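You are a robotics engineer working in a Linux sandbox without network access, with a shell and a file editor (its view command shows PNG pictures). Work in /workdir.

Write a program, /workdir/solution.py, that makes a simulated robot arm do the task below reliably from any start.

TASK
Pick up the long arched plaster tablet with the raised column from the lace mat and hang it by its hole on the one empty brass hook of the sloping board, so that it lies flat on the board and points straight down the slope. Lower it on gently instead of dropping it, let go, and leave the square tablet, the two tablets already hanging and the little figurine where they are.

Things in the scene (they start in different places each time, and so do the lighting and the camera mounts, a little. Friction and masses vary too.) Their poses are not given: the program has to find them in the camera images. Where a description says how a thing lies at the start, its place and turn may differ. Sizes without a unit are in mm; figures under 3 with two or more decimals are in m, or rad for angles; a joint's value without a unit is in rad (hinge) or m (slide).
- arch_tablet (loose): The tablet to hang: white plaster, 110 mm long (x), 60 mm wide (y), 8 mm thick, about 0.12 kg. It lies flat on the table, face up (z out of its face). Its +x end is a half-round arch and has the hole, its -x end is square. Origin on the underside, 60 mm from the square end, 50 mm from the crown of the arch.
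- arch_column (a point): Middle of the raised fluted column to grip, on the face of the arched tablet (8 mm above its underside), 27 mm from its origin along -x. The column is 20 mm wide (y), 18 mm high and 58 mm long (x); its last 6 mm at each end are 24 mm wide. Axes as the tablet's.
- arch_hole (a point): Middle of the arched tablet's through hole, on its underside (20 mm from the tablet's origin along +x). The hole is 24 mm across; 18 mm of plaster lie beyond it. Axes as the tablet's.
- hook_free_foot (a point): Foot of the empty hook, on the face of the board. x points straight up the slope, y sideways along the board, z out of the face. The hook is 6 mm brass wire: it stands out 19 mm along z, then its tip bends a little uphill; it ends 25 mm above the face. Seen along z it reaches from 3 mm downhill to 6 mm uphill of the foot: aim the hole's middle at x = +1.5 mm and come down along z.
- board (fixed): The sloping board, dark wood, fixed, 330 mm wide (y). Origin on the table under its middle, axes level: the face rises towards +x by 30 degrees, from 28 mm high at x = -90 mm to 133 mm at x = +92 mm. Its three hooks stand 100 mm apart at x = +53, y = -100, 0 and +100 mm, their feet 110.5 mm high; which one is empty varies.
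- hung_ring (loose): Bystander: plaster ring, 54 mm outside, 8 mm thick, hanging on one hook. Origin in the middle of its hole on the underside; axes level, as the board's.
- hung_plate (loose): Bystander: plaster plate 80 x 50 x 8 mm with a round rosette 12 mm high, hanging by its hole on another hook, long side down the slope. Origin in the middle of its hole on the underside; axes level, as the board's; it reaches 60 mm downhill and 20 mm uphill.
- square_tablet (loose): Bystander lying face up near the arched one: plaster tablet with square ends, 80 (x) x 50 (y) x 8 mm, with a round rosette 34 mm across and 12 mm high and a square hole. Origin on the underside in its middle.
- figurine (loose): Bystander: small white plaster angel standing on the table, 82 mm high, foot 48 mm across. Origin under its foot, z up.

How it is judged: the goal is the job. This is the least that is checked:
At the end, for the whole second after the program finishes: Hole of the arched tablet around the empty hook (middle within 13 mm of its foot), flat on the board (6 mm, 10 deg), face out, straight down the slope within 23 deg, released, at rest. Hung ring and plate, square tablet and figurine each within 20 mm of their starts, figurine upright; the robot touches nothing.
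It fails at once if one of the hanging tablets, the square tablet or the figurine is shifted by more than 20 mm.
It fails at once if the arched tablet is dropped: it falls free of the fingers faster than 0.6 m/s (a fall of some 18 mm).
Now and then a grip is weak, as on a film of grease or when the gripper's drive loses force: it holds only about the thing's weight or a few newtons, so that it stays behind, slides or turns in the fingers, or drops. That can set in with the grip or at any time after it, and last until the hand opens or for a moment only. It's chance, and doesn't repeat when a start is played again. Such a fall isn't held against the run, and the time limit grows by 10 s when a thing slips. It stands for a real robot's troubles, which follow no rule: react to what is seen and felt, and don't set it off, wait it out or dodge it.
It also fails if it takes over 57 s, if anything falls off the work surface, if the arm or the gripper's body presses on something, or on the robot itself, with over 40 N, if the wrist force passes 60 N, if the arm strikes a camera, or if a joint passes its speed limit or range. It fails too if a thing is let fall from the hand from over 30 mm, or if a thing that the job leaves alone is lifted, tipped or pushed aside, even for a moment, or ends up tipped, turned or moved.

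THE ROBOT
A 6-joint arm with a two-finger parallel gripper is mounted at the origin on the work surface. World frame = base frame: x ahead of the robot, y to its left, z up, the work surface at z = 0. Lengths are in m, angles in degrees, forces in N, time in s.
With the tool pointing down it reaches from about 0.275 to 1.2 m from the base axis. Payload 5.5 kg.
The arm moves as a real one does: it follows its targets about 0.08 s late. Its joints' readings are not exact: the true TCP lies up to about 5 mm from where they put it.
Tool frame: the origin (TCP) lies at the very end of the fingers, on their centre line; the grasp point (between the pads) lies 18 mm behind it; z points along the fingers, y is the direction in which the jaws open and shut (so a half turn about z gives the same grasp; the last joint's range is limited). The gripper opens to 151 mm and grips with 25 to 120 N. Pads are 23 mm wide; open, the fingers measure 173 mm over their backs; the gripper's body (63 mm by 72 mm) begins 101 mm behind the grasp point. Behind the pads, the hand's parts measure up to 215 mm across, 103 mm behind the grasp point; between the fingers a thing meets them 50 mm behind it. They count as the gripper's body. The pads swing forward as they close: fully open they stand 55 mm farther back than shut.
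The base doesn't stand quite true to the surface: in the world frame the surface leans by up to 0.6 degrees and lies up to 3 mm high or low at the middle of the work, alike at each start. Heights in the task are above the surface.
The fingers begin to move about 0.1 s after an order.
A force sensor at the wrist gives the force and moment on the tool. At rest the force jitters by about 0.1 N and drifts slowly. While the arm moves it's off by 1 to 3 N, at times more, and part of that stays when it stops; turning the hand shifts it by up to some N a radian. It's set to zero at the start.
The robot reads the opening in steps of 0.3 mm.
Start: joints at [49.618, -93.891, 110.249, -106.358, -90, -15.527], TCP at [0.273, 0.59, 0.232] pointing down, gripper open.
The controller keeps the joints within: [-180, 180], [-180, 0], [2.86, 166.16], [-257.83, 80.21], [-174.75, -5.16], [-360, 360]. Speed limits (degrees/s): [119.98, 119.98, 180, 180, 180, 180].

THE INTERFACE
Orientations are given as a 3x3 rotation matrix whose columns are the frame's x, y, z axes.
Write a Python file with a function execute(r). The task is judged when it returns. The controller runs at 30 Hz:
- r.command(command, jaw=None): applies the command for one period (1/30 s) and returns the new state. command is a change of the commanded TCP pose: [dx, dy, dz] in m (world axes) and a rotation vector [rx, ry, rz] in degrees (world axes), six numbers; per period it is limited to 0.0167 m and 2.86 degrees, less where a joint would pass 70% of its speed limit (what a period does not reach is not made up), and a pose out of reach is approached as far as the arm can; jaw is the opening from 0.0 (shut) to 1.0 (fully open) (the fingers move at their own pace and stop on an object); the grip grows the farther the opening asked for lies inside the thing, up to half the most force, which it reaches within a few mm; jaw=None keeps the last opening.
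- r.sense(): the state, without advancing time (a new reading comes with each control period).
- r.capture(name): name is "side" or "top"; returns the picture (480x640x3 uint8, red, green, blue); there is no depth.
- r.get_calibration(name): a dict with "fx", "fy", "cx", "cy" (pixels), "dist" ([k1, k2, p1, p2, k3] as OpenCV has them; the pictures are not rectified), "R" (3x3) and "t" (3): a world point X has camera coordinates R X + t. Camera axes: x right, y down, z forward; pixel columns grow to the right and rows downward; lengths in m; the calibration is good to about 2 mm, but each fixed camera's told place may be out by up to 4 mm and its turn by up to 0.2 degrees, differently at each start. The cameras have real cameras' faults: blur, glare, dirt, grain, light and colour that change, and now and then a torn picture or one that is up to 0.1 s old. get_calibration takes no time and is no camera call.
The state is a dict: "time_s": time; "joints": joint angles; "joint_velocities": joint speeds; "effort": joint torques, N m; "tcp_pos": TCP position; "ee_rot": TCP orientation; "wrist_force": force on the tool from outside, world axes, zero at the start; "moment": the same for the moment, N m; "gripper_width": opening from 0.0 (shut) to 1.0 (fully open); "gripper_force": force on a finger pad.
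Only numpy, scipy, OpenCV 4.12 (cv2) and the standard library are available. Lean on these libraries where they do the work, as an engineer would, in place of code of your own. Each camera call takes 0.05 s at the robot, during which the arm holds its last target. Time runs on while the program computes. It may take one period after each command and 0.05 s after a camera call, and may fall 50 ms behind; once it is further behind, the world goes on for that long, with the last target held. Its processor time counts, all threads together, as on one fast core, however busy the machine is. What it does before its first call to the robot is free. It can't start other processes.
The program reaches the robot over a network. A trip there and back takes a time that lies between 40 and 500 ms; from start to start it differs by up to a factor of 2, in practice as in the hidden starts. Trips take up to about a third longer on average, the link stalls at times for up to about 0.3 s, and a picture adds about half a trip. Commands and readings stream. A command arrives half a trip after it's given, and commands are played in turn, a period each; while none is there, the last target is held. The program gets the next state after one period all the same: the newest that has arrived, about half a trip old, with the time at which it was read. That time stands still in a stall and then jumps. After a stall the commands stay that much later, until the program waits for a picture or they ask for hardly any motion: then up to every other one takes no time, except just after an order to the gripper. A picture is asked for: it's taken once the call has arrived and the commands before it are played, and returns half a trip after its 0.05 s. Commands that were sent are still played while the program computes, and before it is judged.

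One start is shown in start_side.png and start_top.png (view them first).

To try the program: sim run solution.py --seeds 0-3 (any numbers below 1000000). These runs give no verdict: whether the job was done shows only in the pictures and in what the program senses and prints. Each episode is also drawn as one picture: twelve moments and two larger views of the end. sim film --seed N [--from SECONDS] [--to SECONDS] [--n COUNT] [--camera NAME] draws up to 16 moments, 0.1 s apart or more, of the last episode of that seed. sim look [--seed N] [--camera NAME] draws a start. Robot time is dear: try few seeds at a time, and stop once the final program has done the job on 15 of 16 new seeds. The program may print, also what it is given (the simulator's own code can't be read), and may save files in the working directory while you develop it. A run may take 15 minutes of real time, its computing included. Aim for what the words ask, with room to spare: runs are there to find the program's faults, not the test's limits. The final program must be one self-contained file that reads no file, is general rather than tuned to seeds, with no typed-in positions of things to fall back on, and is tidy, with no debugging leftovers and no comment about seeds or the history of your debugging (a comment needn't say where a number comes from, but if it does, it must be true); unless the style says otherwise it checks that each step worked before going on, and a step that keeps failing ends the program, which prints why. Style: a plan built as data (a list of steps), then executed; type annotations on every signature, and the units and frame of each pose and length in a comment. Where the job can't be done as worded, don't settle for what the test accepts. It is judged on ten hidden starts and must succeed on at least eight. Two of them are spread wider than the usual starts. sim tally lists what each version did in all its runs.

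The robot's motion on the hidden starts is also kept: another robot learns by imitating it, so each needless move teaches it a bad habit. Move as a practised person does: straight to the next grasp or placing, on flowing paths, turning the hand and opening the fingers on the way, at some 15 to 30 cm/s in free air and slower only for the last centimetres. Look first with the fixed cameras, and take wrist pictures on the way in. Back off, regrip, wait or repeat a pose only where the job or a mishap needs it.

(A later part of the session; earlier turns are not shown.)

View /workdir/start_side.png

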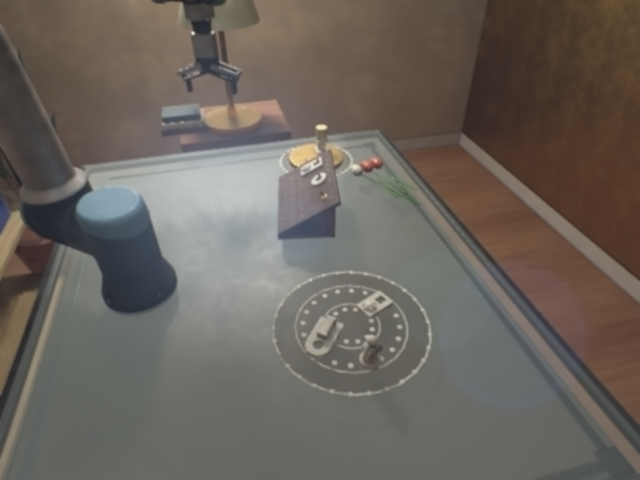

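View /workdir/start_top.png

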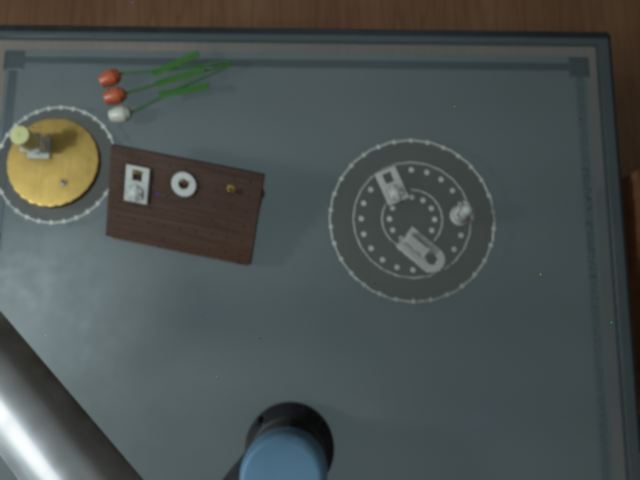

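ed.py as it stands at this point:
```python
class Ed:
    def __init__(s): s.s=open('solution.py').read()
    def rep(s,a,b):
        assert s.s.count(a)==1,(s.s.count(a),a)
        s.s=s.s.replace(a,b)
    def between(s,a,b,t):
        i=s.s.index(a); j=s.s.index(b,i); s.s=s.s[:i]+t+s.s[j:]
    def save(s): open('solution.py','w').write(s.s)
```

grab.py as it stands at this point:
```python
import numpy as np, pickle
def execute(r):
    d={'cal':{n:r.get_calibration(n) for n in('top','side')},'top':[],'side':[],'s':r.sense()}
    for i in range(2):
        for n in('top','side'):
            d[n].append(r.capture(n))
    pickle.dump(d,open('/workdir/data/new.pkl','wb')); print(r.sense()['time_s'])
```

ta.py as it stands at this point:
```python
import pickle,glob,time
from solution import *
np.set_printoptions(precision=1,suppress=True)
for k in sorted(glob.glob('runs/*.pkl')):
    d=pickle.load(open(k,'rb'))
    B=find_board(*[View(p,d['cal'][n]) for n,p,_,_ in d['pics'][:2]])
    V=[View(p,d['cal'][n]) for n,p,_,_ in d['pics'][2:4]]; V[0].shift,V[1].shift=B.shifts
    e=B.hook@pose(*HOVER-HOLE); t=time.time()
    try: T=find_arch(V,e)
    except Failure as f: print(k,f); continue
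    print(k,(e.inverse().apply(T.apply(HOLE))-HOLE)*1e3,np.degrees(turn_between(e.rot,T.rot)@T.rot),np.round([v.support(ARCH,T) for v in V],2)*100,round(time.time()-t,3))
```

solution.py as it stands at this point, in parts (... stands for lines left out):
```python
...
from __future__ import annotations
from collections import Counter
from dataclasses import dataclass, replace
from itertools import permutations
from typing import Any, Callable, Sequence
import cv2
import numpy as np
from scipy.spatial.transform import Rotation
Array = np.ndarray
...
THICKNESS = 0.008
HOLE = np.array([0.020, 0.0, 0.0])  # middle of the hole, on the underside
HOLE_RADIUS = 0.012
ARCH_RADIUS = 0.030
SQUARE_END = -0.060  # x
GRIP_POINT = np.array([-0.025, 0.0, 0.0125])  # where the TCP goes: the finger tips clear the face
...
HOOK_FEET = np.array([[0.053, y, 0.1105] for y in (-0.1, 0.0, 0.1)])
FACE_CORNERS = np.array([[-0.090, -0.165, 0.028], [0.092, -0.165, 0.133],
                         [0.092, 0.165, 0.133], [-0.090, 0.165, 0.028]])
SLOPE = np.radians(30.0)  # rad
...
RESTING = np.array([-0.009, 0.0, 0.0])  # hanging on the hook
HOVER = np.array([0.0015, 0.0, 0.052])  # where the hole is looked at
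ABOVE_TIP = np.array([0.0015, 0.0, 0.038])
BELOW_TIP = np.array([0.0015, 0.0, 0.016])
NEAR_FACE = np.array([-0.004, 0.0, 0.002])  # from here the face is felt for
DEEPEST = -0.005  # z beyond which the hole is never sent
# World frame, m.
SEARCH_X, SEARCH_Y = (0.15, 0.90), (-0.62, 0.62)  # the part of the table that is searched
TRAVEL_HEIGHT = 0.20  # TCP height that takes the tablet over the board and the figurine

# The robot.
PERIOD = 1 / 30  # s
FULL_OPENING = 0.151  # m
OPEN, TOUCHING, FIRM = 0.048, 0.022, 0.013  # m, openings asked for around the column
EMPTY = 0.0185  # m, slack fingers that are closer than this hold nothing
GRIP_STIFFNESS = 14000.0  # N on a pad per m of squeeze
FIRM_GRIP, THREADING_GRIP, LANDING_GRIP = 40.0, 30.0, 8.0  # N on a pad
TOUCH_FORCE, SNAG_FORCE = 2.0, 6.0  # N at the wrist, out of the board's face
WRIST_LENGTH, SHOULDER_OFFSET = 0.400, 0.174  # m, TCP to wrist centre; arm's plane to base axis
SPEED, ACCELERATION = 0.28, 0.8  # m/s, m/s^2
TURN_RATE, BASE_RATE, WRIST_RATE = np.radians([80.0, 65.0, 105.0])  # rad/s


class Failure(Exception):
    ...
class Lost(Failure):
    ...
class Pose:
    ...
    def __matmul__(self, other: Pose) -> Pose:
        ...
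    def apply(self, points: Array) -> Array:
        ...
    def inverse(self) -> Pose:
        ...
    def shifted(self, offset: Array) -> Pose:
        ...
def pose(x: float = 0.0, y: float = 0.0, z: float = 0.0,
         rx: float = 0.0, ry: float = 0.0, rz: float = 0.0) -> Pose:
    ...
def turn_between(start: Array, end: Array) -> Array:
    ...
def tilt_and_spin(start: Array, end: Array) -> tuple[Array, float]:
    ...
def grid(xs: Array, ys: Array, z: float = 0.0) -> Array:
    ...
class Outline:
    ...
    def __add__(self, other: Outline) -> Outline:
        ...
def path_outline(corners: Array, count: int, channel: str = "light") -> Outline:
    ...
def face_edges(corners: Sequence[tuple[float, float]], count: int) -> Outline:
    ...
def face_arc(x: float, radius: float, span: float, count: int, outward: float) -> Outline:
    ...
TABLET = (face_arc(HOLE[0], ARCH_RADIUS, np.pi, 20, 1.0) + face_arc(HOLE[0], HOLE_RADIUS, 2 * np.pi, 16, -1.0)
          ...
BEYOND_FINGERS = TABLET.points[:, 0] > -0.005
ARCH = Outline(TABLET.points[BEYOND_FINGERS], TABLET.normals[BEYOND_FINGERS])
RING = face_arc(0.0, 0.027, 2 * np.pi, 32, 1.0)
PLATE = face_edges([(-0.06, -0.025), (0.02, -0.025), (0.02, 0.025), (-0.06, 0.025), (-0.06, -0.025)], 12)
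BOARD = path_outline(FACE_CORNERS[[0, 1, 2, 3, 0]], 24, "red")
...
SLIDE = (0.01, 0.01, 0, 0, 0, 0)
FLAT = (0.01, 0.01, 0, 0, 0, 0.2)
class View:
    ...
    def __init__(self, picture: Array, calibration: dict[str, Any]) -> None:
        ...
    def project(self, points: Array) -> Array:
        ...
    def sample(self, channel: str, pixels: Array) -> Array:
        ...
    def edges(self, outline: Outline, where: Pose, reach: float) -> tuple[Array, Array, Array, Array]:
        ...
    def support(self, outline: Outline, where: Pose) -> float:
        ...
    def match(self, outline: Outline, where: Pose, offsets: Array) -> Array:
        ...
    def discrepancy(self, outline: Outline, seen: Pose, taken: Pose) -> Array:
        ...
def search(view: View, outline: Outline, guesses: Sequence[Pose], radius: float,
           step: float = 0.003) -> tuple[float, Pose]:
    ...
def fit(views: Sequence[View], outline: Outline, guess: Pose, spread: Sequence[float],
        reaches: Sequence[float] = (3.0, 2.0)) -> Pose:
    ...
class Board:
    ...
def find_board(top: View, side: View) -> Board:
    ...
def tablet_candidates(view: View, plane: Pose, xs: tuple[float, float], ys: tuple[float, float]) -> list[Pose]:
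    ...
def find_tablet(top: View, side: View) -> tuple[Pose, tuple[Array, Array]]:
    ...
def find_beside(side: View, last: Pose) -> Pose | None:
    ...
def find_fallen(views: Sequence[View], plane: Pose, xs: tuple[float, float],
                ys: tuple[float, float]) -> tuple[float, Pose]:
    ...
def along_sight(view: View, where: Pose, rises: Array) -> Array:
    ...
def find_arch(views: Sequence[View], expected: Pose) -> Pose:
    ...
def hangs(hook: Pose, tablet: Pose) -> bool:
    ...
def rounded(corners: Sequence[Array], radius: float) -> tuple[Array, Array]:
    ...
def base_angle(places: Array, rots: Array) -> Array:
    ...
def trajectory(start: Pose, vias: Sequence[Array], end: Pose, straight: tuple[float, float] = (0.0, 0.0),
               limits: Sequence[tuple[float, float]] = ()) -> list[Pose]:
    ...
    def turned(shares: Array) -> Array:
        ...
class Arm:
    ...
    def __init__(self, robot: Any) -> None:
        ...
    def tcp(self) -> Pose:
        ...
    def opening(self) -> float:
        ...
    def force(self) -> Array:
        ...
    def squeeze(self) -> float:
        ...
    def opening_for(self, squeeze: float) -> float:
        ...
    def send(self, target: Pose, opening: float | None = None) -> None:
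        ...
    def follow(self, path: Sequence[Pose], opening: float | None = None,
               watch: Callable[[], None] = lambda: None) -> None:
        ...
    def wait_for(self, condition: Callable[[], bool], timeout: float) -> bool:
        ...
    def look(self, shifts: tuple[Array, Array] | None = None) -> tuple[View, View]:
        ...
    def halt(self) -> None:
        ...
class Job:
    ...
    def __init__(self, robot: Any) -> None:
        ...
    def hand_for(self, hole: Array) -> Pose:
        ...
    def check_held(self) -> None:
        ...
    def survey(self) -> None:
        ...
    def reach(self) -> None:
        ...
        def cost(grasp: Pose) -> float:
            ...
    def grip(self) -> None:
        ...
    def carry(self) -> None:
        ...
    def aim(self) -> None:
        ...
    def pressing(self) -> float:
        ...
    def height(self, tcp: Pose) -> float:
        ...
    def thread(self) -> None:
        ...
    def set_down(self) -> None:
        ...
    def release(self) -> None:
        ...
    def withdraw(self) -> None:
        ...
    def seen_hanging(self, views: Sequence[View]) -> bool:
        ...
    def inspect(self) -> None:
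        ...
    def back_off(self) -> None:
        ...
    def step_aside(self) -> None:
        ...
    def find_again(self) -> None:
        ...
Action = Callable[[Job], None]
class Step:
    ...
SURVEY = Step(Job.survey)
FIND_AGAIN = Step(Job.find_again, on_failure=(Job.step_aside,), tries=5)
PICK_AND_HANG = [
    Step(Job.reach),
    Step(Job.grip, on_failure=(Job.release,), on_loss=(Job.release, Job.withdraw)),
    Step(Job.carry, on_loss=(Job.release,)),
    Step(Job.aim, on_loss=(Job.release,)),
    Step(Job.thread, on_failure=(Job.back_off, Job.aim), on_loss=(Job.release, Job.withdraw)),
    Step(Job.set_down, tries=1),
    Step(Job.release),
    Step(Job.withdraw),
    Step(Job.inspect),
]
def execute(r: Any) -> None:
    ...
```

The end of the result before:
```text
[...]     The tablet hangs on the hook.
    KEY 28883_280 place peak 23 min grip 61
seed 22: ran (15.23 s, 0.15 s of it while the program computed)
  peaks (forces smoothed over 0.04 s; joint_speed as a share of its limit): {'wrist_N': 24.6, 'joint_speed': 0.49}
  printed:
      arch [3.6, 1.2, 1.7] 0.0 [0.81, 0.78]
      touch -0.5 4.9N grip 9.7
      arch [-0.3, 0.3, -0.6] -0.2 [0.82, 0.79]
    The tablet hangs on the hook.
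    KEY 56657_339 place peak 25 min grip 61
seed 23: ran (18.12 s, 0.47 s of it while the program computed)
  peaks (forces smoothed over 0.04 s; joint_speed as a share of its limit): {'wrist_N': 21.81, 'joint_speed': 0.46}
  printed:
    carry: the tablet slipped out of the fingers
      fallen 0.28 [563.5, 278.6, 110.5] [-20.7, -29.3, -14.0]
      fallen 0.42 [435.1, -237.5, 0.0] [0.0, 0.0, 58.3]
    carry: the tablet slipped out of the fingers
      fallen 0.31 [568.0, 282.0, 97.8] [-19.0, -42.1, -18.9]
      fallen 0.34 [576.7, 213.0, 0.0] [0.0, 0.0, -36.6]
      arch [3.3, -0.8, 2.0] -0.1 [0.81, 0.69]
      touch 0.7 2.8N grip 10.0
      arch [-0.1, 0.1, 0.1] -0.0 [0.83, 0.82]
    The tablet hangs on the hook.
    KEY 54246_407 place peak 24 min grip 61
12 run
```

```bash
cd /workdir; cat > lg.py <<'E'
import pickle,numpy as np,sys
np.set_printoptions(precision=1,suppress=True,linewidth=200)
d=pickle.load(open(f'runs/{sys.argv[1]}.pkl','rb'));L=d['log'];print(d['marks'])
cmd=np.cumsum([l[0][:3] for l in L],0)+L[0][2]['tcp_pos']
for i in range(int(sys.argv[2]),min(len(L),int(sys.argv[3])),int(sys.argv[4])): s=L[i][2];print(i,round(s['time_s'],2),cmd[i]*1e3,s['tcp_pos']*1e3,s['wrist_force'],L[i][1] and round(L[i][1]*151,1),round(s['gripper_width']*151,1),round(s['gripper_force'],1))
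E
python3 lg.py 54246_407 125 270 2; ls -t pics | head -3
```

```text
[('survey', 0, 0.0), ('reach', 0, 0.5583), ('grip', 111, 4.2583), ('carry', 127, 4.7833), ('find_again', 150, 5.5417), ('reach', 150, 6.225), ('grip', 172, 6.9583), ('carry', 193, 7.6667), ('find_again', 226, 8.7583), ('reach', 226, 9.625), ('grip', 254, 10.5583), ('carry', 270, 11.0833), ('aim', 323, 12.7833), ('thread', 328, 13.6083), ('set_down', 366, 14.8833), ('release', 379, 15.3167), ('withdraw', 389, 15.65), ('inspect', 407, 16.2417)]
125 4.76 [ 474.9 -102.7   12.5] [ 475.3 -102.9   12.8] [-0.2 -0.3  7.7] None 17.9 31.0
127 4.82 [ 474.9 -102.7   13.4] [ 475.6 -103.1   13.1] [-2.7  1.3 18.1] None 15.3 60.7
129 4.88 [ 474.9 -102.7   16.4] [ 475.7 -103.2   13.2] [-2.2  0.6 13. ] None 15.3 61.3
131 4.95 [ 474.9 -102.7   23.4] [ 475.7 -103.2   13.2] [-0.  -0.3  9.1] None 15.3 61.7
133 5.03 [ 474.9 -102.7   33.9] [ 475.  -102.8   13.5] [-0.3 -0.3 -1.8] None 19.2 12.1
135 5.08 [ 474.9 -102.7   47.9] [ 474.7 -102.6   15.2] [-0.7 -0.6 -1.8] None 19.5 7.1
137 5.15 [ 474.9 -102.7   65.3] [ 474.5 -102.5   21.4] [-0.4 -0.6 -1.7] None 19.5 5.3
139 5.22 [ 474.9 -102.7   74.5] [ 474.5 -102.5   30.8] [ 0.1 -0.4 -2.3] 48.0 13.2 0.0
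141 5.28 [ 474.9 -102.7   74.5] [ 474.6 -102.5   43.7] [-0.1 -0.5 -1.1] None 13.0 0.0
143 5.36 [ 474.9 -102.7   74.5] [ 474.7 -102.6   62.1] [-1.4  0.2  2.1] None 13.0 0.0
145 5.42 [ 474.9 -102.7   74.5] [ 475.9 -103.3   73. ] [ 0.5 -1.2  4. ] None 13.0 0.0
147 5.49 [ 474.9 -102.7   74.5] [ 475.7 -103.2   75. ] [-0.4 -0.7  0.5] None 20.7 0.0
149 5.54 [ 474.9 -102.7   74.5] [ 475.3 -102.9   74.9] [-0.4 -0.5  0.1] None 28.8 0.0
151 6.29 [ 475.  -102.8   72.8] [ 474.9 -102.7   74.5] [-0.4 -0.3 -0. ] 48.0 48.0 0.0
153 6.36 [ 475.  -103.1   67.8] [ 474.9 -102.7   74.5] [-0.2 -0.4 -0. ] 48.0 48.0 0.0
155 6.43 [ 475.1 -103.6   59.3] [ 475.  -102.8   74.3] [-0.4 -0.2  0.9] 48.0 48.0 0.0
157 6.5 [ 475.2 -104.2   47.8] [ 475.2 -103.    72.5] [-0.5 -0.4  1.5] 48.0 48.0 0.0
159 6.55 [ 475.3 -104.5   38.3] [ 475.3 -103.3   69.2] [-0.7 -0.9  1.4] 48.0 48.0 0.0
161 6.62 [ 475.3 -104.6   32.2] [ 475.5 -103.8   60.5] [-0.4 -1.2  1.5] 48.0 48.0 0.0
163 6.69 [ 475.3 -104.6   27.7] [ 475.5 -104.3   50.1] [ 0.2 -1.3 -0. ] 48.0 48.0 0.0
165 6.77 [ 475.3 -104.6   23.1] [ 475.2 -104.4   39.2] [-0.2 -1.  -1. ] 48.0 48.0 0.0
167 6.83 [ 475.3 -104.6   18.6] [ 475.1 -104.4   32.7] [-0.5 -0.8 -0.5] 48.0 48.0 0.0
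169 6.89 [ 475.3 -104.6   14.2] [ 475.1 -104.5   28.3] [-0.5 -0.8  0.1] 48.0 48.0 0.0
171 6.96 [ 475.3 -104.6   12.5] [ 475.2 -104.6   23.8] [-0.1 -0.9  0.2] 48.0 48.0 0.0
173 7.03 [ 475.3 -104.6   12.5] [ 475.3 -104.6   19.3] [-0.2 -0.8  0. ] 22.0 48.0 0.0
175 7.06 [ 475.3 -104.6   12.5] [ 475.3 -104.6   17.1] [ 0.1 -0.5 -0.4] 22.0 48.0 0.0
177 7.06 [ 475.3 -104.6   12.5] [ 475.3 -104.6   17.1] [ 0.1 -0.5 -0.4] 20.2 48.0 0.0
179 7.06 [ 475.3 -104.6   12.5] [ 475.3 -104.6   17.1] [ 0.1 -0.5 -0.4] 16.6 48.0 0.0
181 7.29 [ 475.3 -104.6   12.5] [ 475.2 -104.5   12.4] [-0.2 -0.7  0.1] 13.0 35.0 0.0
183 7.34 [ 475.3 -104.6   12.5] [ 475.3 -104.6   12.5] [-0.1 -0.9  0.1] None 27.0 0.0
185 7.42 [ 475.3 -104.6   12.5] [ 475.3 -104.6   12.5] [-0.  -0.6  0.1] None 22.0 0.0
187 7.49 [ 475.3 -104.6   12.5] [ 475.3 -104.6   12.5] [-0.1 -0.7  0.1] None 22.0 0.0
189 7.57 [ 475.3 -104.6   12.5] [ 475.3 -104.6   12.5] [-0.  -0.7  0.3] None 21.0 0.0
191 7.62 [ 475.3 -104.6   12.5] [ 475.5 -104.7   12.7] [ 0.8 -1.1  2.6] None 18.9 14.8
193 7.69 [ 475.3 -104.6   13.4] [ 475.9 -105.    13.1] [-6.9  2.  24.9] None 15.8 56.8
195 7.77 [ 475.3 -104.6   16.5] [ 476.1 -105.1   13.2] [-1.9  0.3 13.1] None 15.3 61.3
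197 7.83 [ 475.3 -104.6   23.5] [ 476.  -105.1   13.2] [-0.2 -0.5  9.5] None 15.3 61.8
199 7.9 [ 475.3 -104.6   34.1] [ 475.6 -104.8   12.8] [ 0.1 -1.   2.3] None 18.7 19.5
201 7.96 [ 475.3 -104.6   48.2] [ 475.6 -104.8   12.7] [ 0.1 -1.1  2.2] None 18.7 19.6
203 8.03 [ 475.3 -104.6   65.7] [ 475.4 -104.7   12.8] [-0.  -0.7 -1.4] None 18.7 19.2
205 8.1 [ 475.3 -104.6   84.3] [ 475.1 -104.5   14. ] [-0.1 -0.5 -2.6] None 18.7 18.9
207 8.17 [ 475.3 -104.6  102.8] [ 474.9 -104.3   18.1] [-0.  -0.6 -2.7] None 18.7 17.2
209 8.22 [ 475.3 -104.6  121.4] [ 474.8 -104.3   24.6] [-0.3  0.4 -1.9] None 16.6 0.0
211 8.29 [ 475.3 -104.6  121.4] [ 474.9 -104.3   35.4] [-0.7 -0.4 -1.3] None 13.0 0.0
213 8.36 [ 475.3 -104.6  121.4] [ 475.  -104.4   49.8] [-0.2 -0.5 -1.7] None 13.0 0.0
215 8.42 [ 475.3 -104.6  121.4] [ 475.1 -104.5   64.9] [-0.2 -1.  -0.3] None 13.0 0.0
217 8.5 [ 475.3 -104.6  121.4] [ 475.4 -104.6   88. ] [ 1.2 -0.3 -0.1] None 13.0 0.0
219 8.56 [ 475.3 -104.6  121.4] [ 475.5 -104.7  104.4] [-0.2 -1.1 -0.3] None 13.0 0.0
221 8.63 [ 475.3 -104.6  121.4] [ 476.4 -105.2  119.4] [ 0.3 -0.9  4.6] None 13.0 0.0
223 8.7 [ 475.3 -104.6  121.4] [ 476.1 -105.1  121.9] [-0.4 -0.5  0.8] None 19.5 0.0
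225 8.76 [ 475.3 -104.6  121.4] [ 475.7 -104.8  121.8] [-0.3 -0.6  0.3] None 28.8 0.0
227 9.69 [ 475.3 -104.6  119.7] [ 475.3 -104.6  121.4] [-0.4 -0.3 -0. ] 48.0 48.0 0.0
229 9.76 [ 475.3 -104.8  114.6] [ 475.3 -104.6  121.4] [-0.3 -0.3 -0.1] 48.0 48.0 0.0
231 9.82 [ 475.3 -105.1  106. ] [ 475.3 -104.6  121.3] [-0.3 -0.7  0.2] 48.0 48.0 0.0
233 9.89 [ 475.3 -105.5   94. ] [ 475.5 -104.7  119.8] [-0.3 -0.4  1.3] 48.0 48.0 0.0
235 9.96 [ 475.2 -105.9   78.5] [ 475.6 -105.   115.2] [-0.8 -0.4  1.7] 48.0 48.0 0.0
237 10.01 [ 475.2 -106.2   61.9] [ 475.6 -105.2  109.5] [-0.2 -0.7  1.3] 48.0 48.0 0.0
239 10.09 [ 475.2 -106.4   48.6] [ 475.7 -105.7   95.9] [ 0.5 -0.7  1.3] 48.0 48.0 0.0
241 10.15 [ 475.2 -106.4   38.8] [ 475.8 -106.1   83.1] [ 0.1 -0.2  0.7] 48.0 48.0 0.0
243 10.22 [ 475.2 -106.4   32.4] [ 475.4 -106.3   65. ] [ 0.6 -1.1 -0.7] 48.0 48.0 0.0
245 10.29 [ 475.2 -106.4   27.8] [ 475.1 -106.3   51.1] [-0.1 -1.3 -1.4] 48.0 48.0 0.0
247 10.35 [ 475.2 -106.4   23.2] [ 474.9 -106.2   41.7] [-0.2 -1.3 -1.8] 48.0 48.0 0.0
249 10.41 [ 475.2 -106.4   18.6] [ 474.9 -106.2   35. ] [-0.2 -0.3 -1.1] 48.0 48.0 0.0
251 10.48 [ 475.2 -106.4   14.2] [ 475.  -106.3   29. ] [-0.3 -0.5  0.1] 48.0 48.0 0.0
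253 10.56 [ 475.2 -106.4   12.5] [ 475.1 -106.4   23.8] [-0.  -1.   0.4] 48.0 48.0 0.0
255 10.62 [ 475.2 -106.4   12.5] [ 475.2 -106.4   19.9] [-0.1 -0.6 -0.2] 22.0 48.0 0.0
257 10.69 [ 475.2 -106.4   12.5] [ 475.1 -106.4   15.2] [-0.4 -0.8 -0.8] 22.0 48.0 0.0
259 10.76 [ 475.2 -106.4   12.5] [ 475.  -106.3   12.9] [-0.7 -0.5 -0.9] 20.2 48.0 0.0
261 10.82 [ 475.2 -106.4   12.5] [ 475.  -106.3   12.4] [-0.5 -0.6 -0.5] 16.6 45.4 0.0
263 10.88 [ 475.2 -106.4   12.5] [ 475.1 -106.4   12.4] [-0.1 -0.9 -0.2] 13.0 36.3 0.0
265 10.96 [ 475.2 -106.4   12.5] [ 475.2 -106.4   12.5] [-0.4 -1.   0.2] None 24.4 0.2
267 11.03 [ 475.2 -106.4   12.5] [ 475.3 -106.4   12.6] [-0.7  0.3  8. ] None 19.2 13.5
269 11.08 [ 475.2 -106.4   12.5] [ 475.6 -106.7   12.9] [-2.9  0.5 15.8] None 16.6 45.4
film_42_23.png
film_42_22.png
film_42_21.png
```

```bash
cd /workdir; python3 - <<'E'
from ed import Ed
e=Ed()
e.rep("40.0, 30.0, 8.0","40.0, 30.0, 4.5"); e.rep("0.048, 0.022","0.046, 0.022"); e.rep("< 0.0135","< 0.0125")
e.save()
E
cat > tear2.py <<'E'
import pickle,glob,cv2,numpy as np
n=0
for k in sorted(glob.glob('runs/*.pkl')):
    d=pickle.load(open(k,'rb'))
    for cam in('top','side'):
        P=[cv2.GaussianBlur(np.log(p.astype('f4').sum(2)+30),(0,0),1.2) for c,p,_,_ in d['pics'] if c==cam]
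        G=[cv2.Sobel(p,cv2.CV_32F,1,0) for p in P]
        for j,g in enumerate(G[1:]):
            n+=1; sh=[]
            for r in range(0,480,16):
                a=G[0][r:r+16,400:]; b=g[r:r+16,400:]
                sc=[(a*np.roll(b,s,1)).sum() for s in range(-30,31)]
                c=max(sc)/np.sqrt((a*a).sum()*(b*b).sum())
                sh.append(np.argmax(sc)-30 if c>.75 else 0)
            if np.count_nonzero(sh)>1: print(k,cam,j+1,np.array(sh))
print(n)
E
python3 tear2.py
cat > geo.py <<'E'
from solution import *
import solution as S
rng=np.random.default_rng(0)
d1,a2,a3,d4,d5=.1807,.6127,.57155,.17415,.11985
def ik(p):
    z=p.rot[:,2]; q1=base_angle(p.pos[None],p.rot[None])[0]; n=np.array([-np.sin(q1),np.cos(q1),0]); u=np.array([np.cos(q1),np.sin(q1),0])
    w=p.pos-.4*z; ax=np.cross(n,z); ax/=np.linalg.norm(ax)
    if ax@u<0: ax=-ax
    w1=w-d5*ax; r,h=w1@u,w1[2]-d1; D=np.hypot(r,h)
    q3=np.arccos((D*D-a2*a2-a3*a3)/(2*a2*a3)); q2=-(np.arctan2(h,r)+np.arctan2(a3*np.sin(q3),a2+a3*np.cos(q3)))
    q4=-np.arctan2(ax[2],ax@u)-q2-q3-np.pi/2
    return np.degrees([q1,q2,q3,q4,-np.arccos(z@n),np.arctan2(p.rot[:,0]@ax,-p.rot[:,1]@ax)]),np.hypot(*w[:2])
R0=np.array([[.42032,.90738,0],[.90738,-.42032,0],[0,0,-1]]);R0=Rotation.from_matrix(R0).as_matrix()
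print(ik(Pose(R0,np.array([.2732,.5898,.232]))))
class Rb:
    def sense(s): return dict(ee_rot=R0,tcp_pos=np.array([.2732,.5898,.232]),joints=[0,0,0,0,0,-15.5],gripper_force=60,gripper_width=.1)
    def command(s,c,j): return s.sense()
res=[]
while len(res)<300:
    rr=rng.uniform(.47,.7);be=rng.uniform(-.05,.55);b=pose(rr*np.cos(be),rr*np.sin(be),rz=rng.uniform(-.38,.38))
    T=pose(rng.uniform(.38,.68),rng.uniform(-.42,-.05),rz=rng.uniform(-np.pi,np.pi))
    U=TABLET.points*[1,1,0]; l=b.inverse().apply(T.apply(U))
    if (np.maximum(abs(l[:,0])-.092,abs(l[:,1])-.165)).min()<.015: continue
    k=rng.integers(3); j=Job(Rb()); j.board=Board(b,b@pose(*HOOK_FEET[k],ry=-SLOPE),None); j.tablet=T
    P=[]; o=j.arm.send; j.arm.send=lambda t,op=None:(P.append(t),o(t,op))
    j.reach(); n=len(P); j.carry()
    Q=[ik(p) for p in P]; q=np.degrees(np.unwrap(np.radians([x[0] for x in Q]),axis=0)); v=np.abs(np.diff(q,axis=0)).max(0)*30
    cl=1;fig=0
    for p in P[n:]:
        W=(p@j.held).apply(U); l=b.inverse().apply(W); top=.028+(np.clip(l[:,0],-.09,.092)+.09)*.577+.025*(l[:,0]>-.02)*(abs(l[:,1])<.13)
        c=np.maximum(np.maximum(abs(l[:,0])-.092,abs(l[:,1])-.165),(l[:,2]-top)*.866); cl=min(cl,c.min())
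        lo=W[:,2]<.09
        if lo.any(): fig=max(fig,np.linalg.norm((W-T.apply(U))[lo,:2],axis=1).max())
    res.append([cl*1e3,fig*1e3,min(x[1] for x in Q)*1e3,q[:,2].max(),q[:,1].min(),q[:,3].min(),*v,n/30,(len(P)-n)/30])
np.set_printoptions(precision=0,suppress=True,linewidth=200)
print('clear fig wristr q3max q2min q4min v1..v6 t t'); print(np.percentile(res,[0,2,50,98,100],axis=0))
E
python3 geo.py
```

```bash
cd /workdir; mkdir -p sv; cat > grab.py <<'E'
import pickle
def execute(r):
    d={'cal':{n:r.get_calibration(n) for n in('top','side')}}
    d['pics']=[(n,r.capture(n),None,0) for n in('top','side')]
    pickle.dump(d,open('/workdir/sv/%d.pkl'%(abs(d['cal']['top']['t'][0])*1e7),'wb'))
E
sim run grab.py --seeds 100-135 | tail -1
cat > ts.py <<'E'
import pickle,glob
from solution import *
import solution as S
np.set_printoptions(precision=0,suppress=True,linewidth=200)
ims=[];seen=set()
for k in sorted(glob.glob('sv/*.pkl'))+sorted(glob.glob('runs/*.pkl')):
    d=pickle.load(open(k,'rb'))
    if d['cal']['top']['t'][0] in seen: continue
    seen.add(d['cal']['top']['t'][0])
    V=[View(p,d['cal'][n]) for n,p,_,_ in d['pics'][:2]]
    log=[]; o=View.support
    def sup(s,ol,w): v=o(s,ol,w); log.append(v); return v
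    View.support=sup
    try:
        B=find_board(*V); hb=log[:2]; log.clear(); T,sh=find_tablet(*V)
        L=np.array(log[:12]).reshape(-1,2); c=L@[.65,.35]; i=np.argsort(-c)
        print(k[-12:],'hung',np.array(hb)*100,'shift',np.round(B.shifts[1]*10),'tab',L[i[0]]*100,'next',L[i[1]]*100,'%.2f'%(c[i[0]]-c[i[1]]),np.round(sh[1]*10),B.base.pos[:2]*1e3,'%.0f'%np.degrees(np.arctan2(B.base.rot[1,0],B.base.rot[0,0])),T.pos[:2]*1e3)
        im=d['pics'][0][1].copy(); V[0].shift=sh[0]
        for q in V[0].project(T.apply(TABLET.points[::3])): im[int(q[1]+.5),int(q[0]+.5)]=(255,0,0)
        cv2.circle(im,tuple(np.rint(V[0].project(B.hook.pos)).astype(int)),8,(0,255,0))
    except Failure as f: print(k,f,log); im=d['pics'][0][1]
    View.support=o
    ims.append(im[90:330,110:530])
cv2.imwrite('pics/s.png',np.vstack([np.hstack(ims[i*5:i*5+5]) for i in range(7)])[:,:,::-1])
E
python3 ts.py
```

View /workdir/pics/s.png

```text
104
(array([  49.61910791,  -93.95745885,  110.20774973, -106.25029088,
        -90.        ,  105.52633261]), np.float64(0.6500017538437877))
clear fig wristr q3max q2min q4min v1..v6 t t
[[   9.    0.  211.  128. -155. -159.   31.   23.   17.   28.    2.   24.    3.    2.]
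 [  15.    0.  234.  135. -149. -158.   33.   24.   18.   30.   10.   34.    3.    2.]
 [  30.    0.  362.  144. -125. -151.   45.   32.   22.   41.   21.   73.    4.    3.]
 [  30.    0.  471.  154. -109. -131.   65.   50.   40.   66.   33.  107.    5.    4.]
 [  30.    0.  501.  155. -107. -127.   65.   78.   51.   74.   48.  108.    5.    4.]]
```

```text
36 run
v/131069.pkl hung [81. 81.] shift [12.  8.] tab [76. 74.] next [49. 39.] 0.30 [15.  8.] [543. 130.] -3 [ 539. -347.]
v/155478.pkl hung [82. 83.] shift [-15.  -3.] tab [70. 62.] next [47. 46.] 0.21 [-19.  -9.] [564. 121.] 9 [ 643. -240.]
v/173343.pkl hung [83. 78.] shift [6. 3.] tab [76. 73.] next [48. 24.] 0.35 [5. 1.] [587.  50.] -8 [ 459. -295.]
v/206094.pkl hung [81. 80.] shift [6. 2.] tab [70. 74.] next [49. 49.] 0.23 [ 4. -6.] [535.  18.] -7 [ 525. -284.]
v/211128.pkl hung [82. 82.] shift [-22.   8.] tab [72. 61.] next [44. 37.] 0.26 [-24.   2.] [619.  68.] 6 [ 518. -197.]
v/222348.pkl hung [81. 78.] shift [14.  3.] tab [70. 71.] next [43. 36.] 0.30 [17.  1.] [496. 165.] -7 [ 387. -274.]
v/260748.pkl hung [80. 81.] shift [ 0. -2.] tab [72. 70.] next [48. 36.] 0.27 [-2. -7.] [621.  70.] 9 [ 593. -235.]
v/289219.pkl hung [77. 82.] shift [10.  0.] tab [67. 67.] next [39. 46.] 0.26 [13.  0.] [599. 162.] 10 [ 519. -219.]
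v/302364.pkl hung [83. 80.] shift [-1. 11.] tab [62. 68.] next [45. 47.] 0.19 [-1.  6.] [490.   7.] 2 [ 493. -272.]
v/308491.pkl hung [81. 81.] shift [24. -4.] tab [76. 74.] next [47. 29.] 0.35 [26. -4.] [533. 211.] 0 [ 535. -136.]
v/310339.pkl hung [81. 82.] shift [ 3. 14.] tab [72. 70.] next [52. 41.] 0.23 [ 1. 13.] [621. 100.] 8 [ 420. -362.]
v/329505.pkl hung [82. 77.] shift [6. 3.] tab [56. 55.] next [43. 33.] 0.16 [ 3. -2.] [512.  54.] -8 [ 513. -205.]
v/360614.pkl hung [75. 80.] shift [ -1. -12.] tab [69. 51.] next [44. 36.] 0.21 [ -4. -17.] [453. 138.] 11 [617. -88.]
v/363845.pkl hung [79. 80.] shift [-12.   3.] tab [70. 72.] next [46. 32.] 0.30 [-12.   6.] [510.  22.] 8 [ 324. -338.]
v/373547.pkl hung [81. 70.] shift [-0. -9.] tab [66. 57.] next [41. 39.] 0.22 [ -1. -20.] [463. 213.] 2 [ 553. -136.]
v/386013.pkl hung [82. 74.] shift [-5. 21.] tab [77. 67.] next [46. 36.] 0.31 [-6. 20.] [615. 169.] 0 [ 440. -113.]
v/389931.pkl hung [82. 77.] shift [-4.  0.] tab [71. 74.] next [47. 30.] 0.31 [-8. -7.] [455. 208.] 11 [ 397. -316.]
v/391898.pkl hung [83. 80.] shift [ 1. 24.] tab [65. 62.] next [42. 37.] 0.24 [-2. 23.] [509. 138.] -4 [ 476. -286.]
v/443519.pkl hung [82. 80.] shift [  1. -13.] tab [74. 70.] next [48. 42.] 0.27 [  5. -19.] [444. 102.] 4 [ 507. -269.]
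v/452273.pkl hung [78. 71.] shift [8. 9.] tab [65. 69.] next [47. 30.] 0.25 [ 1. 15.] [574.  79.] -7 [ 377. -329.]
v/456315.pkl hung [83. 79.] shift [ 6. 13.] tab [64. 53.] next [48. 28.] 0.19 [ 5. 14.] [480. 193.] -11 [ 540. -110.]
v/471162.pkl hung [82. 81.] shift [-14.  14.] tab [70. 68.] next [47. 37.] 0.25 [-17.   1.] [565.  28.] 4 [ 604. -249.]
v/474306.pkl hung [84. 76.] shift [-6. 14.] tab [58. 56.] next [50. 30.] 0.14 [-9.  4.] [624. 151.] -2 [ 528. -336.]
sv/47704.pkl hung [81. 74.] shift [15.  2.] tab [64. 71.] next [44. 23.] 0.30 [18.  1.] [486. 264.] -7 [ 475. -297.]
v/481956.pkl hung [80. 78.] shift [  4. -16.] tab [64. 68.] next [48. 31.] 0.23 [  4. -22.] [537.  39.] 5 [ 407. -223.]
v/508862.pkl hung [80. 80.] shift [13.  1.] tab [72. 67.] next [52. 31.] 0.25 [11. -5.] [480.  26.] 7 [ 351. -308.]
v/516108.pkl hung [82. 80.] shift [-3.  6.] tab [79. 74.] next [52. 32.] 0.32 [-2. -3.] [615.  89.] -11 [ 390. -210.]
v/525341.pkl hung [83. 78.] shift [-11.  11.] tab [77. 70.] next [44. 43.] 0.31 [-10.   6.] [606. 106.] 3 [ 376. -321.]
v/537513.pkl hung [84. 76.] shift [ 8. 19.] tab [79. 74.] next [50. 49.] 0.27 [ 7. 20.] [634.  15.] -2 [ 484. -365.]
v/541784.pkl hung [83. 55.] shift [2. 8.] tab [75. 65.] next [47. 21.] 0.34 [-3.  2.] [565.  94.] -8 [ 389. -303.]
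v/576548.pkl hung [81. 83.] shift [ 2. 11.] tab [74. 65.] next [46. 40.] 0.27 [3. 2.] [583. 117.] -1 [ 458. -171.]
v/587672.pkl hung [83. 82.] shift [  3. -14.] tab [73. 67.] next [45. 35.] 0.29 [  3. -18.] [605.  34.] -3 [ 489. -237.]
v/589092.pkl hung [82. 83.] shift [-13.   2.] tab [77. 75.] next [45. 29.] 0.37 [-13. -13.] [554.  73.] 5 [ 508. -317.]
sv/69645.pkl hung [82. 65.] shift [ 7. 13.] tab [57. 60.] next [43. 33.] 0.19 [ 3. 11.] [563.  31.] 9 [ 534. -312.]
v/723546.pkl hung [80. 78.] shift [ -3. -12.] tab [77. 64.] next [38. 44.] 0.32 [ -6. -24.] [546. 221.] -4 [ 521. -233.]
v/780111.pkl hung [83. 40.] shift [ 21. -80.] tab [72. 71.] next [47. 37.] 0.28 [-3. 20.] [562. 136.] 2 [ 523. -282.]
ns/18385.pkl hung [77. 79.] shift [17. 26.] tab [71. 74.] next [38. 45.] 0.31 [17. 24.] [562. 153.] 10 [ 435. -303.]
2439_311.pkl hung [78. 80.] shift [-20.   9.] tab [69. 65.] next [39. 45.] 0.27 [-20.   0.] [510. 126.] 6 [ 591. -192.]
uns/2888.pkl hung [81. 81.] shift [-9.  0.] tab [72. 72.] next [52. 41.] 0.24 [-7. -4.] [597.  64.] -9 [ 476. -149.]
8883_280.pkl hung [84. 80.] shift [-6. 23.] tab [60. 57.] next [41. 38.] 0.19 [-7. 22.] [522. 158.] -9 [ 499. -104.]
0506_340.pkl hung [82. 75.] shift [9. 7.] tab [65. 64.] next [45. 35.] 0.23 [12.  6.] [462.  49.] -3 [ 593. -324.]
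4317_326.pkl hung [81. 80.] shift [-10.   8.] tab [74. 68.] next [40. 41.] 0.32 [-12.   2.] [609. 201.] -5 [ 458. -221.]
ns/34602.pkl hung [81. 80.] shift [ 1. 13.] tab [75. 71.] next [43. 45.] 0.30 [-3.  1.] [519. 156.] 2 [ 622. -183.]
9100_294.pkl hung [79. 68.] shift [-2. -7.] tab [72. 62.] next [44. 24.] 0.31 [-3. -6.] [469. 193.] -10 [ 467. -195.]
ns/39782.pkl hung [83. 81.] shift [-7. 13.] tab [75. 73.] next [48. 39.] 0.30 [-8.  6.] [639.  37.] -11 [ 448. -287.]
2917_335.pkl hung [80. 79.] shift [ 2. 11.] tab [78. 69.] next [49. 54.] 0.24 [-2.  8.] [535.  25.] -10 [ 518. -315.]
/507_251.pkl hung [81. 75.] shift [ 0. -1.] tab [73. 65.] next [46. 35.] 0.28 [ 3. -4.] [516.  21.] -5 [ 513. -325.]
1900_303.pkl hung [83. 79.] shift [1. 6.] tab [63. 67.] next [41. 46.] 0.21 [1. 7.] [559.  38.] -10 [ 515. -226.]
2137_328.pkl hung [79. 76.] shift [-14.   6.] tab [75. 65.] next [48. 27.] 0.31 [-10.   1.] [596. 158.] -7 [ 528. -283.]
4246_407.pkl hung [83. 77.] shift [-13.  10.] tab [70. 71.] next [42. 39.] 0.29 [-11.   3.] [524. 190.] -9 [ 500. -100.]
6006_329.pkl hung [68. 60.] shift [ 9. -5.] tab [67. 66.] next [39. 40.] 0.28 [11. -6.] [455. 233.] -11 [ 454. -231.]
6657_339.pkl hung [84. 81.] shift [-5. -0.] tab [67. 60.] next [44. 45.] 0.20 [-5. -3.] [485. 138.] 4 [ 685. -185.]
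8903_325.pkl hung [82. 81.] shift [ 6. -2.] tab [69. 71.] next [46. 44.] 0.24 [  0. -13.] [627.  88.] -3 [ 513. -368.]
9229_305.pkl hung [79. 83.] shift [ 4. 16.] tab [74. 72.] next [43. 41.] 0.31 [ 4. 10.] [526. 145.] 8 [ 517. -126.]
0948_323.pkl hung [82. 80.] shift [1. 9.] tab [67. 70.] next [47. 37.] 0.25 [ 1. -0.] [530. 141.] 1 [ 495. -206.]
7394_326.pkl hung [84. 75.] shift [-8. -9.] tab [69. 73.] next [44. 36.] 0.29 [ -5. -14.] [573. 113.] -8 [ 536. -338.]
0332_298.pkl hung [82. 81.] shift [-1. 15.] tab [73. 72.] next [43. 46.] 0.28 [-1.  9.] [520. 148.] 7 [ 469. -132.]
3955_293.pkl hung [83. 77.] shift [0. 2.] tab [73. 72.] next [45. 33.] 0.32 [ 4. -2.] [551.  35.] -10 [ 492. -306.]
6688_278.pkl hung [84. 75.] shift [-5.  2.] tab [73. 60.] next [48. 34.] 0.26 [-6. -4.] [623.  44.] -6 [ 429. -108.]
7006_314.pkl hung [81. 81.] shift [0. 0.] tab [75. 68.] next [52. 29.] 0.29 [ 2. -4.] [620. 112.] -4 [ 476. -216.]
```

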